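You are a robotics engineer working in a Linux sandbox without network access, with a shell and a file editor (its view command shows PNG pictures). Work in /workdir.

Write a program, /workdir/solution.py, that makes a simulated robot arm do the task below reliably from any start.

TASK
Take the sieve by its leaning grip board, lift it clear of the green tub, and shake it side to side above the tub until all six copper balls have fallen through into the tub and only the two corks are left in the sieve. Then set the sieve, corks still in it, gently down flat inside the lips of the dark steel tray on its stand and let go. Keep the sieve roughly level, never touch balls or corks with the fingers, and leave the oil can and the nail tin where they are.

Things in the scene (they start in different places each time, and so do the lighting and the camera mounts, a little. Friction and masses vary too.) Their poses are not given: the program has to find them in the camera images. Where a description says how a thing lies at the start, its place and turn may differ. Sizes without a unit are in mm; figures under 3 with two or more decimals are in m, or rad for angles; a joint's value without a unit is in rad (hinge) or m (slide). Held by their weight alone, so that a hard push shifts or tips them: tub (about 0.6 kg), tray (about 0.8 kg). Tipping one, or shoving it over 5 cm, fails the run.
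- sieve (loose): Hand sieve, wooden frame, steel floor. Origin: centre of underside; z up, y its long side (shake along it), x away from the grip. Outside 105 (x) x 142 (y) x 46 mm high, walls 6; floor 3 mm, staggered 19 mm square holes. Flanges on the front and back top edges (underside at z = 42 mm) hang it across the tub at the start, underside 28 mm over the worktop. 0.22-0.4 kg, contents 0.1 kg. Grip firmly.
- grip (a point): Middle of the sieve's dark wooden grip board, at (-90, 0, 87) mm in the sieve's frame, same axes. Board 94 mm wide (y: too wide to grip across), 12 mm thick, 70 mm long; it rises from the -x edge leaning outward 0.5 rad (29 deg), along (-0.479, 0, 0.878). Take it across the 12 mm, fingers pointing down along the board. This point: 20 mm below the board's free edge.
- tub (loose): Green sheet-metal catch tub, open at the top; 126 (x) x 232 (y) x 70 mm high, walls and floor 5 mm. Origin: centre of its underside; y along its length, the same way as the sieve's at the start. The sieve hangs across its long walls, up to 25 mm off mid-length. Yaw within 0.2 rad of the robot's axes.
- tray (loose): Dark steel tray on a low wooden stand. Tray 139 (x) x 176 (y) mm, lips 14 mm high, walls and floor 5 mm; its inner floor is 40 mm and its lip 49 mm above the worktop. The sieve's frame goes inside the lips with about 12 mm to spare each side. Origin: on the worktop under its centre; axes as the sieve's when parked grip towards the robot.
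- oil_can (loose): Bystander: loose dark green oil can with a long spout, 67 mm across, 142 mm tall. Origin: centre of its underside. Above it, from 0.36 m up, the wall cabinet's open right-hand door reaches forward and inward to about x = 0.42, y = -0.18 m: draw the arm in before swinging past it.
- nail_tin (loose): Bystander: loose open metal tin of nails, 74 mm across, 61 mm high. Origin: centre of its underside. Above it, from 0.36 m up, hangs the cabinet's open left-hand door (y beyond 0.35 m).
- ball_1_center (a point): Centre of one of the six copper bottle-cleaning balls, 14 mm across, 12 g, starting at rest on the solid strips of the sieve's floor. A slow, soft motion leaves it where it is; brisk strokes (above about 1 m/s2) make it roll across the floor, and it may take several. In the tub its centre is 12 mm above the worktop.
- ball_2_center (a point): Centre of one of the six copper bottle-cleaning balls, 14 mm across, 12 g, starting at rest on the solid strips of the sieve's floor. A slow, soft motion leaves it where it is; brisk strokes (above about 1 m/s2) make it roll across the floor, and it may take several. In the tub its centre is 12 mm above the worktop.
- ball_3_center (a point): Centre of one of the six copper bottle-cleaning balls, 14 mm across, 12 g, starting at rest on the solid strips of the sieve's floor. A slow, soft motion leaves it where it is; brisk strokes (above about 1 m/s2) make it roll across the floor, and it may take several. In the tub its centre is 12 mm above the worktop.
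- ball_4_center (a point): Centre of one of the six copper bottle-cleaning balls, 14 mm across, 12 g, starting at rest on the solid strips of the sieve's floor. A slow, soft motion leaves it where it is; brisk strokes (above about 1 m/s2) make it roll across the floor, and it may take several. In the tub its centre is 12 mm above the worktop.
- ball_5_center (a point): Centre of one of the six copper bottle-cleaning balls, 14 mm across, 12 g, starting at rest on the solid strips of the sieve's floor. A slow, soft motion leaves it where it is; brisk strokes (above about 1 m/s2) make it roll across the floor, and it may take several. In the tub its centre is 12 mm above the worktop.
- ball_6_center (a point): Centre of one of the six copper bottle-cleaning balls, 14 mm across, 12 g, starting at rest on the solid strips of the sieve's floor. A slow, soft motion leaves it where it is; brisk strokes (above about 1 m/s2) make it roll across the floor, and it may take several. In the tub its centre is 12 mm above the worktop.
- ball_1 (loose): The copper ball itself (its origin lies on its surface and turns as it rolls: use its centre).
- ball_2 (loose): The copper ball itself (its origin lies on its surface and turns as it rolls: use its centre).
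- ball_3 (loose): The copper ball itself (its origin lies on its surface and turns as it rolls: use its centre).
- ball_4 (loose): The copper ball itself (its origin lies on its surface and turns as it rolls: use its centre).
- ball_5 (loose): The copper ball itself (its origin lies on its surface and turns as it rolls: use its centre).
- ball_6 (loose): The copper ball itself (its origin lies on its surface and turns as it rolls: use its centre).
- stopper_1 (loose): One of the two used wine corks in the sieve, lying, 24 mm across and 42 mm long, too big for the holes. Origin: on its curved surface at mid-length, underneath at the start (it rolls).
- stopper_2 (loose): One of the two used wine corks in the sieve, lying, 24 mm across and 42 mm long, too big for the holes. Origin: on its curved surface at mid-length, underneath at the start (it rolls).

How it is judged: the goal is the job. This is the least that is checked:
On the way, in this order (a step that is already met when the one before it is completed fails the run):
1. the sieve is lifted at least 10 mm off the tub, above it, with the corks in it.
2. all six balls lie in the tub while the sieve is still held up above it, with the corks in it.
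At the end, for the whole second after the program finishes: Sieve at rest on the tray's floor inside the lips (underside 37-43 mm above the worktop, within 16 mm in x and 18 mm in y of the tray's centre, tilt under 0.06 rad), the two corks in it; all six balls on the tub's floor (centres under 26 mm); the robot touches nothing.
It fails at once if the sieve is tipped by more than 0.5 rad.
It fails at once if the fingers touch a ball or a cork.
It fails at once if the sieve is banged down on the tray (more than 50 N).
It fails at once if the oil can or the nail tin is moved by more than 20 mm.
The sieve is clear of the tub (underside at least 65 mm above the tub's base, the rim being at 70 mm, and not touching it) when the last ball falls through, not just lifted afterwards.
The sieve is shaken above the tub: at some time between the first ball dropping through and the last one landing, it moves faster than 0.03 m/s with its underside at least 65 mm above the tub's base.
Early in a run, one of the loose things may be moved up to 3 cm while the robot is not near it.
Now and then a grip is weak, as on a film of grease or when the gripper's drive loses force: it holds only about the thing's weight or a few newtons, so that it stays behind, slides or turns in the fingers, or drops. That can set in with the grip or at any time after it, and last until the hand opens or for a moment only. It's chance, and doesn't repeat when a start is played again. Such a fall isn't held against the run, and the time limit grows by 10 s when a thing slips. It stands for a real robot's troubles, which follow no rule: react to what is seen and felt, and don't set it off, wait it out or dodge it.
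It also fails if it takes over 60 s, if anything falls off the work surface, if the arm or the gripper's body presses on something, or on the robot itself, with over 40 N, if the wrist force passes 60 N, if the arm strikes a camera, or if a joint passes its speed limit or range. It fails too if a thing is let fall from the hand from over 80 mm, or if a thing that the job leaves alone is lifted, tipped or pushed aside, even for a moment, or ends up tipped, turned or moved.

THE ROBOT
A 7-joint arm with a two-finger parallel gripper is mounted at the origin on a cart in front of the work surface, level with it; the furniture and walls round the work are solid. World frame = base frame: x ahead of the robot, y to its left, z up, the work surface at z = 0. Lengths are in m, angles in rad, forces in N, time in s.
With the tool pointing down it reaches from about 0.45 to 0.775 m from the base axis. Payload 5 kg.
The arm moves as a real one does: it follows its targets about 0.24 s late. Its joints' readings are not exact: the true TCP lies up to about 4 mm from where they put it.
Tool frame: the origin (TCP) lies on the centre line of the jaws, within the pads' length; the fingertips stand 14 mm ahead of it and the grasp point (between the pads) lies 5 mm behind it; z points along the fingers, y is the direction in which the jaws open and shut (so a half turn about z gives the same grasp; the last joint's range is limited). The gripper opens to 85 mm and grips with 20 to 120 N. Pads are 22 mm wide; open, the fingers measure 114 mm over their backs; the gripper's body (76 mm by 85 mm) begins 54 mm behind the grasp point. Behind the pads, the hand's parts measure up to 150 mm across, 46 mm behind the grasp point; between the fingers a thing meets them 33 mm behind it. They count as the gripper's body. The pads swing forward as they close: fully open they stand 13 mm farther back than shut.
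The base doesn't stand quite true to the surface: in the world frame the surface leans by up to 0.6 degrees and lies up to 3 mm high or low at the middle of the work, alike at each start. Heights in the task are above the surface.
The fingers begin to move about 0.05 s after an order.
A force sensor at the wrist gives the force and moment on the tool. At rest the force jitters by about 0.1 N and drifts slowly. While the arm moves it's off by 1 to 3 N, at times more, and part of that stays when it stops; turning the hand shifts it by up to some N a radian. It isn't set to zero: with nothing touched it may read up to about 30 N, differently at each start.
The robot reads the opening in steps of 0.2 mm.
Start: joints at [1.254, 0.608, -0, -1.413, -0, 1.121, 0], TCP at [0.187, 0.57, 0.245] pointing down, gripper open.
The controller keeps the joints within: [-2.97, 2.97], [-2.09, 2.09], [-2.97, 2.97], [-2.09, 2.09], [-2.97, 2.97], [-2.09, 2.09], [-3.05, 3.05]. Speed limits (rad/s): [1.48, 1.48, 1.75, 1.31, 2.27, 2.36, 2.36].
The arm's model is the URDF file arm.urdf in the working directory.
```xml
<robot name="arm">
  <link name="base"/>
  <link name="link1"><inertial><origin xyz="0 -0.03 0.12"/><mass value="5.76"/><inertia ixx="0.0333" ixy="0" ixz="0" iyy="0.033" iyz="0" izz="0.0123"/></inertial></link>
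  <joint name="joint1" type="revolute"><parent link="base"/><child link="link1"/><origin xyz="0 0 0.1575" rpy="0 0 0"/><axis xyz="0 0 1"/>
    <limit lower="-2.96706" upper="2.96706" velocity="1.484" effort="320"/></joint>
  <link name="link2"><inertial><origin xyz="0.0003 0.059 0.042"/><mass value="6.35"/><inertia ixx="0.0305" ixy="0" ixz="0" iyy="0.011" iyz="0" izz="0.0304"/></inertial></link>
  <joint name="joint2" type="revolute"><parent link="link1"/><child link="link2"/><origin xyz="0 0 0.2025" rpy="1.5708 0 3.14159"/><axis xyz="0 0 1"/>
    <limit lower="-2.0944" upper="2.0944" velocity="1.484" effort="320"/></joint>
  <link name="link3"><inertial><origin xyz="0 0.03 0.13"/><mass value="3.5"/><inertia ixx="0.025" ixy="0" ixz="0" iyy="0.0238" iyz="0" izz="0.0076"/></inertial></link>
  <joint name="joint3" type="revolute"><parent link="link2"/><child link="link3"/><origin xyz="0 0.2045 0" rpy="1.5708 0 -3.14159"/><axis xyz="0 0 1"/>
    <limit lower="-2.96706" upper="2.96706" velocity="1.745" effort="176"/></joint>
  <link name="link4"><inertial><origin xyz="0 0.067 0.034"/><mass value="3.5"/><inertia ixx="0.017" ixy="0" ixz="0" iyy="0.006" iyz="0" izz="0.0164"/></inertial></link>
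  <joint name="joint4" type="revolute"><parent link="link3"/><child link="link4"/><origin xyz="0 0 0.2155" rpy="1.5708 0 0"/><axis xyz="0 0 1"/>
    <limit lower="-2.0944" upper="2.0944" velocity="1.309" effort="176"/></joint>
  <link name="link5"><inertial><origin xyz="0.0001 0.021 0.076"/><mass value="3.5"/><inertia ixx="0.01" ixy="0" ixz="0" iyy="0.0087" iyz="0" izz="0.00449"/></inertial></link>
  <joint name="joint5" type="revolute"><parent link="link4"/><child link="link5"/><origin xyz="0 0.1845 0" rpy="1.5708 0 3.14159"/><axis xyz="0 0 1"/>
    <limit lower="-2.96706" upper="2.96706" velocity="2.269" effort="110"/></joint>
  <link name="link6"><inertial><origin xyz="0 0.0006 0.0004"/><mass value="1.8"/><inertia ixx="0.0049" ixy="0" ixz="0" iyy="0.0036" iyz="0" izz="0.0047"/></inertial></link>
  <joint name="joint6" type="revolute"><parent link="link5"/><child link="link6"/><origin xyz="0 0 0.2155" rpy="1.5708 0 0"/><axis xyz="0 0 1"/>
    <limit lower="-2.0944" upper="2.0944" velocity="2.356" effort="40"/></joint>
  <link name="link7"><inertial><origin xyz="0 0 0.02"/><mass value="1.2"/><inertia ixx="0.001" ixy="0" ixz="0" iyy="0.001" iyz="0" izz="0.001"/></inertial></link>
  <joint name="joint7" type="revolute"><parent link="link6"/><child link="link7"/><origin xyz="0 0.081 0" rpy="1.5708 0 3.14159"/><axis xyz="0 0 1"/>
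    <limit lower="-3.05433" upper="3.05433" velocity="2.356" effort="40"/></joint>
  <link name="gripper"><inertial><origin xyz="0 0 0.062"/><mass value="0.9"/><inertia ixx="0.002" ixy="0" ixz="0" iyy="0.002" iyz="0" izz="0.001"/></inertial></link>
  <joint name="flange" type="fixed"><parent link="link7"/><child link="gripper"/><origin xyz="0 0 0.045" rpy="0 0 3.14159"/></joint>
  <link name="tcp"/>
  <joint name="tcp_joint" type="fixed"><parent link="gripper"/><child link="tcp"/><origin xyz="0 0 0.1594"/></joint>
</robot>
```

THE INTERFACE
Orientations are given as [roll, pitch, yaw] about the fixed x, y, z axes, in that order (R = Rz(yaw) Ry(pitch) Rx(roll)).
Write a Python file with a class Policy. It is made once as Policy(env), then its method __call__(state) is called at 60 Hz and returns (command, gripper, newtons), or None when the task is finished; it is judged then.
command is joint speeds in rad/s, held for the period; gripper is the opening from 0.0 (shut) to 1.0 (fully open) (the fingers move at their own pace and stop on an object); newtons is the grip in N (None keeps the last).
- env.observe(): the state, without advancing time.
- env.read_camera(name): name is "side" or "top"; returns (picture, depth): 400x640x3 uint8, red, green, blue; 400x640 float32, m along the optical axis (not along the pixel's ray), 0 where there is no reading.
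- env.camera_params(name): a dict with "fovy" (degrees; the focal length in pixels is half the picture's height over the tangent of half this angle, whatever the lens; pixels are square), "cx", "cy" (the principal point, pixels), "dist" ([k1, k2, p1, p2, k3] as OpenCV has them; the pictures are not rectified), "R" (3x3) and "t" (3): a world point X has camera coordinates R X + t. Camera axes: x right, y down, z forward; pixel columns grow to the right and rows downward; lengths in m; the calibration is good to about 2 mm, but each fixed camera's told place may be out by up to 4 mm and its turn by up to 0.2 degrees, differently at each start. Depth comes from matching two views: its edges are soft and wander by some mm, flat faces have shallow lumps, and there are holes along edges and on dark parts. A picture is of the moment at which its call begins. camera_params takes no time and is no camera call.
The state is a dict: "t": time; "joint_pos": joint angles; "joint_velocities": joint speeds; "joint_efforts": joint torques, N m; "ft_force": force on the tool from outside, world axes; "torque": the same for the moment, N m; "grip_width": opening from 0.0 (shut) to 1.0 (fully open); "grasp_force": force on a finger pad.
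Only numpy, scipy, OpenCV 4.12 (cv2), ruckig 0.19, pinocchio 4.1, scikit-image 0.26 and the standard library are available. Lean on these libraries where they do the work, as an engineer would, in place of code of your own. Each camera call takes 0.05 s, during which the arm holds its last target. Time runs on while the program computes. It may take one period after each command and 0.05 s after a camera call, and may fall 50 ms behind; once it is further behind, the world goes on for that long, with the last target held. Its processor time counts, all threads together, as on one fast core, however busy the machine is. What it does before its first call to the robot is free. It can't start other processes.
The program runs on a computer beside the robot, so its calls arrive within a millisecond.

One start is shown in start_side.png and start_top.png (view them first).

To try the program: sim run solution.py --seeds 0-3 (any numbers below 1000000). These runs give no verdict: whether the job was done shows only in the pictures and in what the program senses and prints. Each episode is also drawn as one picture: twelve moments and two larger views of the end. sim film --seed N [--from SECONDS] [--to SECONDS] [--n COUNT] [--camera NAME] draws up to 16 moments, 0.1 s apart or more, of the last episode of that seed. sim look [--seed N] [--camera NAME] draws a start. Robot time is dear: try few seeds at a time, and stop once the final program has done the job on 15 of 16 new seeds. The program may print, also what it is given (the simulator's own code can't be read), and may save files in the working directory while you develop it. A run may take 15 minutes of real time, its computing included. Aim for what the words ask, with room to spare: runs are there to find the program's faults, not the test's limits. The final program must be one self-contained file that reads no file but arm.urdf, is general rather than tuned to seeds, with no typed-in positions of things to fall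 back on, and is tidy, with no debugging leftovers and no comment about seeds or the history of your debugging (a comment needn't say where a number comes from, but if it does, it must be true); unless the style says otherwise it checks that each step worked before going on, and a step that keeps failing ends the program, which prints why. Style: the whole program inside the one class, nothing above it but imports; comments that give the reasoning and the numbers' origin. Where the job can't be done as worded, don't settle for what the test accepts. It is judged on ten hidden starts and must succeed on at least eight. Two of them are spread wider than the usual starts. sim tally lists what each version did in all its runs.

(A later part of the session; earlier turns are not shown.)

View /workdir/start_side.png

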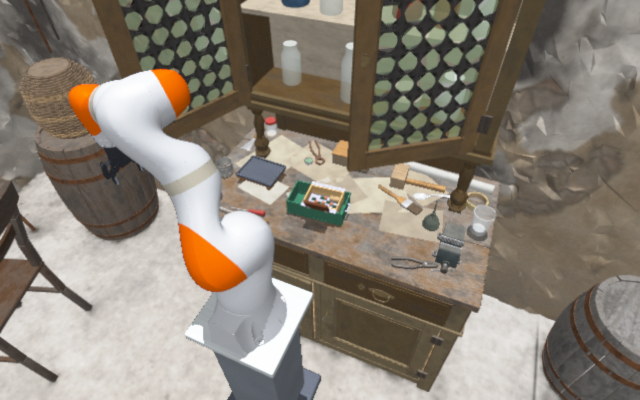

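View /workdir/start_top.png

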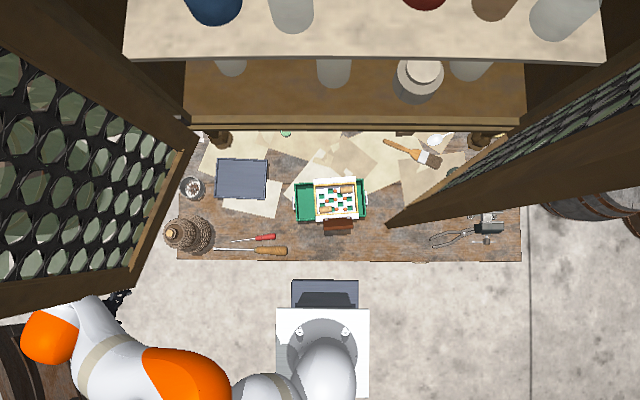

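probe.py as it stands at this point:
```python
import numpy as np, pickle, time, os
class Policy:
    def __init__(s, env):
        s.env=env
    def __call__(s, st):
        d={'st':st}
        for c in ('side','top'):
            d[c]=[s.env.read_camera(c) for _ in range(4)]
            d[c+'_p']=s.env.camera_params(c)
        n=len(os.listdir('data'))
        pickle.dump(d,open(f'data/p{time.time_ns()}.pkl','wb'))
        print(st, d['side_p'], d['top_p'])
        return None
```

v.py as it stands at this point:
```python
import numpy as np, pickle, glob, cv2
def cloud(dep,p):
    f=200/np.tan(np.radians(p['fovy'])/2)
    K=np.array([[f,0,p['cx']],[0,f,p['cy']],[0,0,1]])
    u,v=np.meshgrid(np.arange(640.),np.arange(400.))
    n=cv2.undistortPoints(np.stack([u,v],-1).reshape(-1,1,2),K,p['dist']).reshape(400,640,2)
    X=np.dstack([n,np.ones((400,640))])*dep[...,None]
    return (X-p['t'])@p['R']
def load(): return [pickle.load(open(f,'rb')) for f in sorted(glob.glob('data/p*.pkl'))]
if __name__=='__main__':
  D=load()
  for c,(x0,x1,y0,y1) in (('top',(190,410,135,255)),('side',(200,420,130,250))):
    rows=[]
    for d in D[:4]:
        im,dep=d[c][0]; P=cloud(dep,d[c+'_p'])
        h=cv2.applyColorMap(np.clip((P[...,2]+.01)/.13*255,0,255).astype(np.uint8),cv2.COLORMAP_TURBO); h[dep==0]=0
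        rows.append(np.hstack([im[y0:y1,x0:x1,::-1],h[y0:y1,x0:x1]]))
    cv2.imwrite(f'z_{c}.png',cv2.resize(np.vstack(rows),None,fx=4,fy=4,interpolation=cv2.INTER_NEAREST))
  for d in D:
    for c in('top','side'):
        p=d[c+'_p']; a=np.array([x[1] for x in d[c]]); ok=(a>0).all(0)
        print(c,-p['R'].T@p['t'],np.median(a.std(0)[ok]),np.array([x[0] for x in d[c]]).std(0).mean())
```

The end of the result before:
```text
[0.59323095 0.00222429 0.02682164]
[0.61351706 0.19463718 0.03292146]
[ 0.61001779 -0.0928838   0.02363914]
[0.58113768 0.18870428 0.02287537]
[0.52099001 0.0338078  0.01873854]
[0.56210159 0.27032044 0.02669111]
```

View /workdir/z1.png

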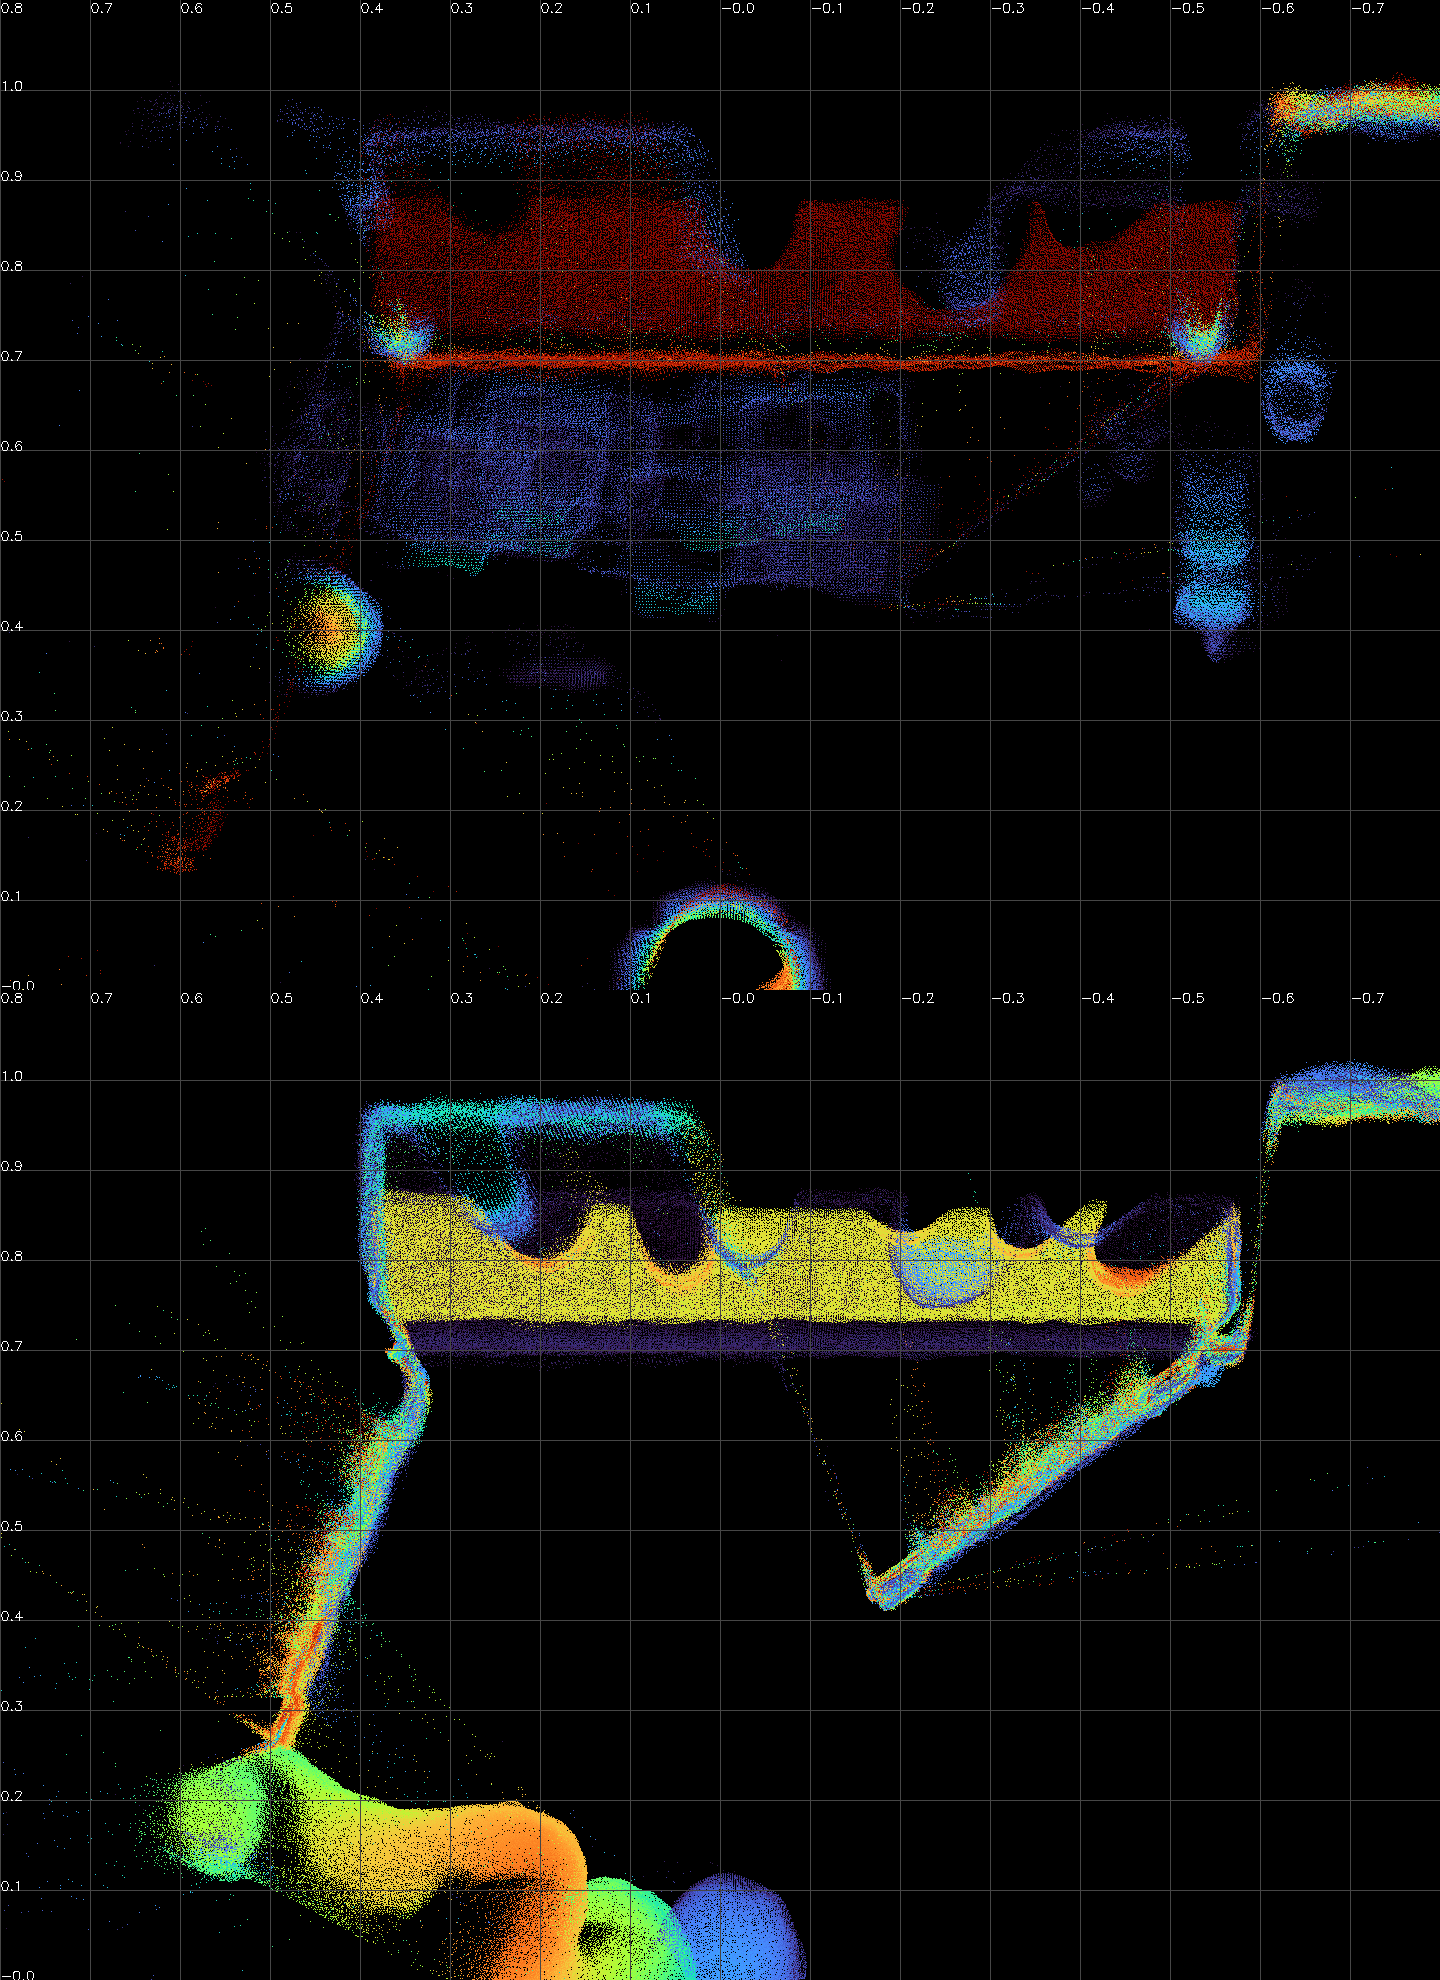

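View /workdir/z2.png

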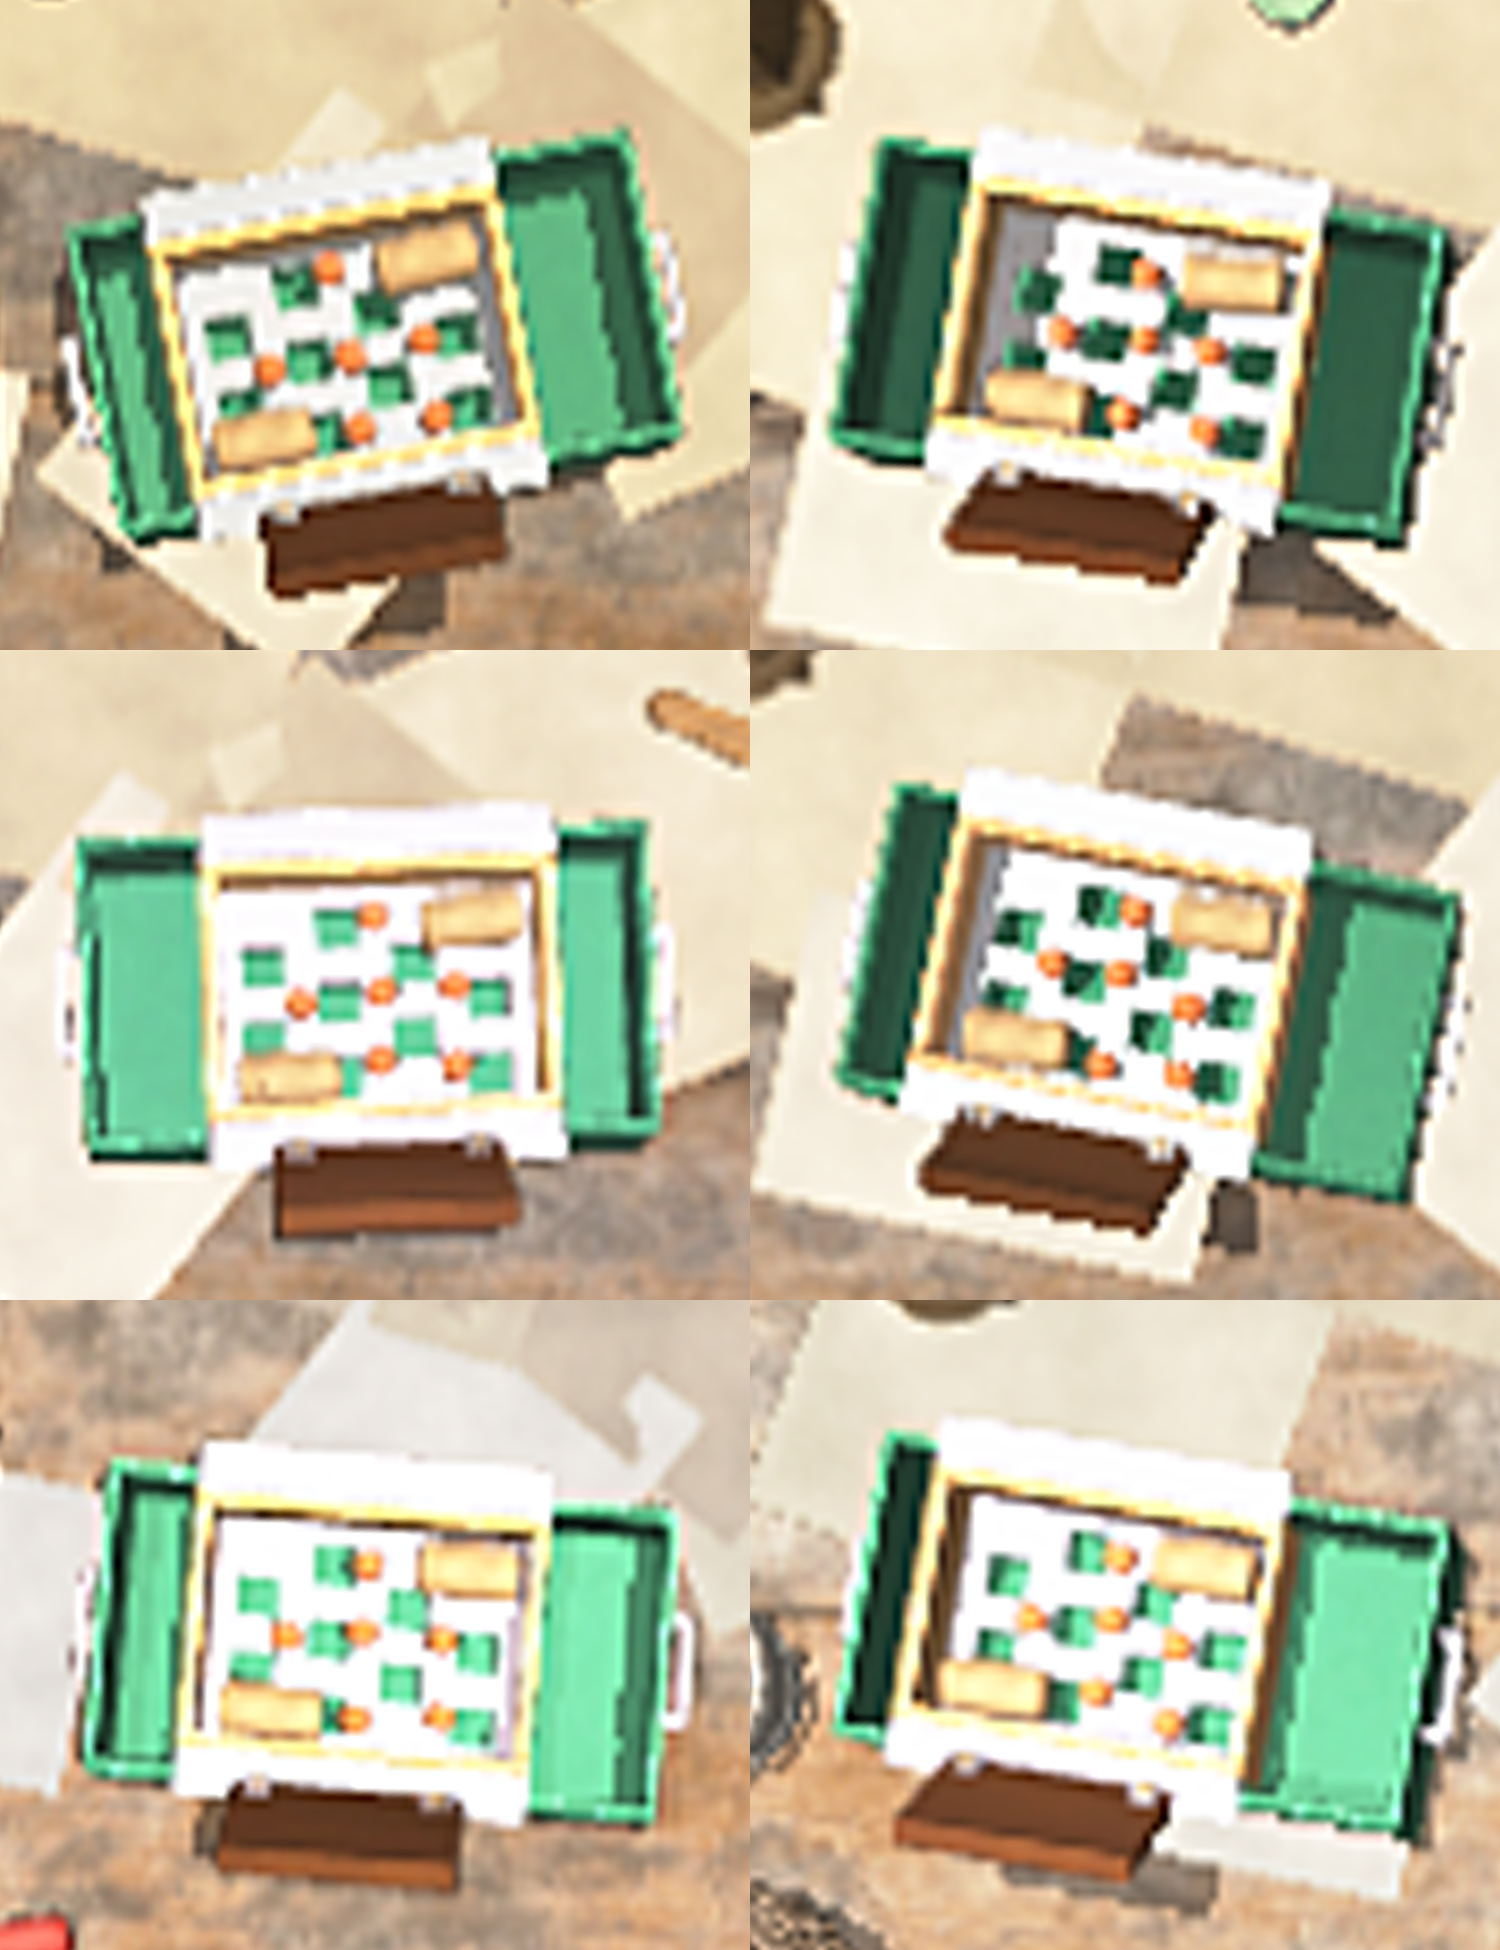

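```bash
cd /workdir; sed -i 's/range(4)/range(2)/; s/^        print.*$//' probe.py; sim run probe.py --seeds 6-25 | tail -3; cat > v3.py <<'E'
from v import *
D=load()
ims=[d['top'][0][0][120:270,160:450,::-1] for d in D[2:]]
cv2.imwrite('z1.png',cv2.resize(np.vstack([np.hstack(ims[i:i+4]) for i in range(0,24,4)]),None,fx=1.6,fy=1.6))
rows=[]
for d in D[:6]:
    x0,x1,y0,y1=370,520,160,290
    im,dep=d['side'][0]; P=cloud(dep,d['side_p'])
    h=cv2.applyColorMap(np.clip((P[...,2]+.01)/.2*255,0,255).astype(np.uint8),cv2.COLORMAP_TURBO); h[dep==0]=0
    rows.append(np.hstack([im[y0:y1,x0:x1,::-1],h[y0:y1,x0:x1]]))
cv2.imwrite('z2.png',cv2.resize(np.vstack([np.hstack(rows[i:i+2]) for i in (0,2,4)]),None,fx=3,fy=3))
E
python3 v3.py
```

View /workdir/z1.png

View /workdir/z2.png

```text
seed 25: ran (1.5 s)
  peaks (forces smoothed over 0.04 s; joint_speed as a share of its limit): {'wrist_N': 0.03, 'joint_speed': 0.0}
20 run
```

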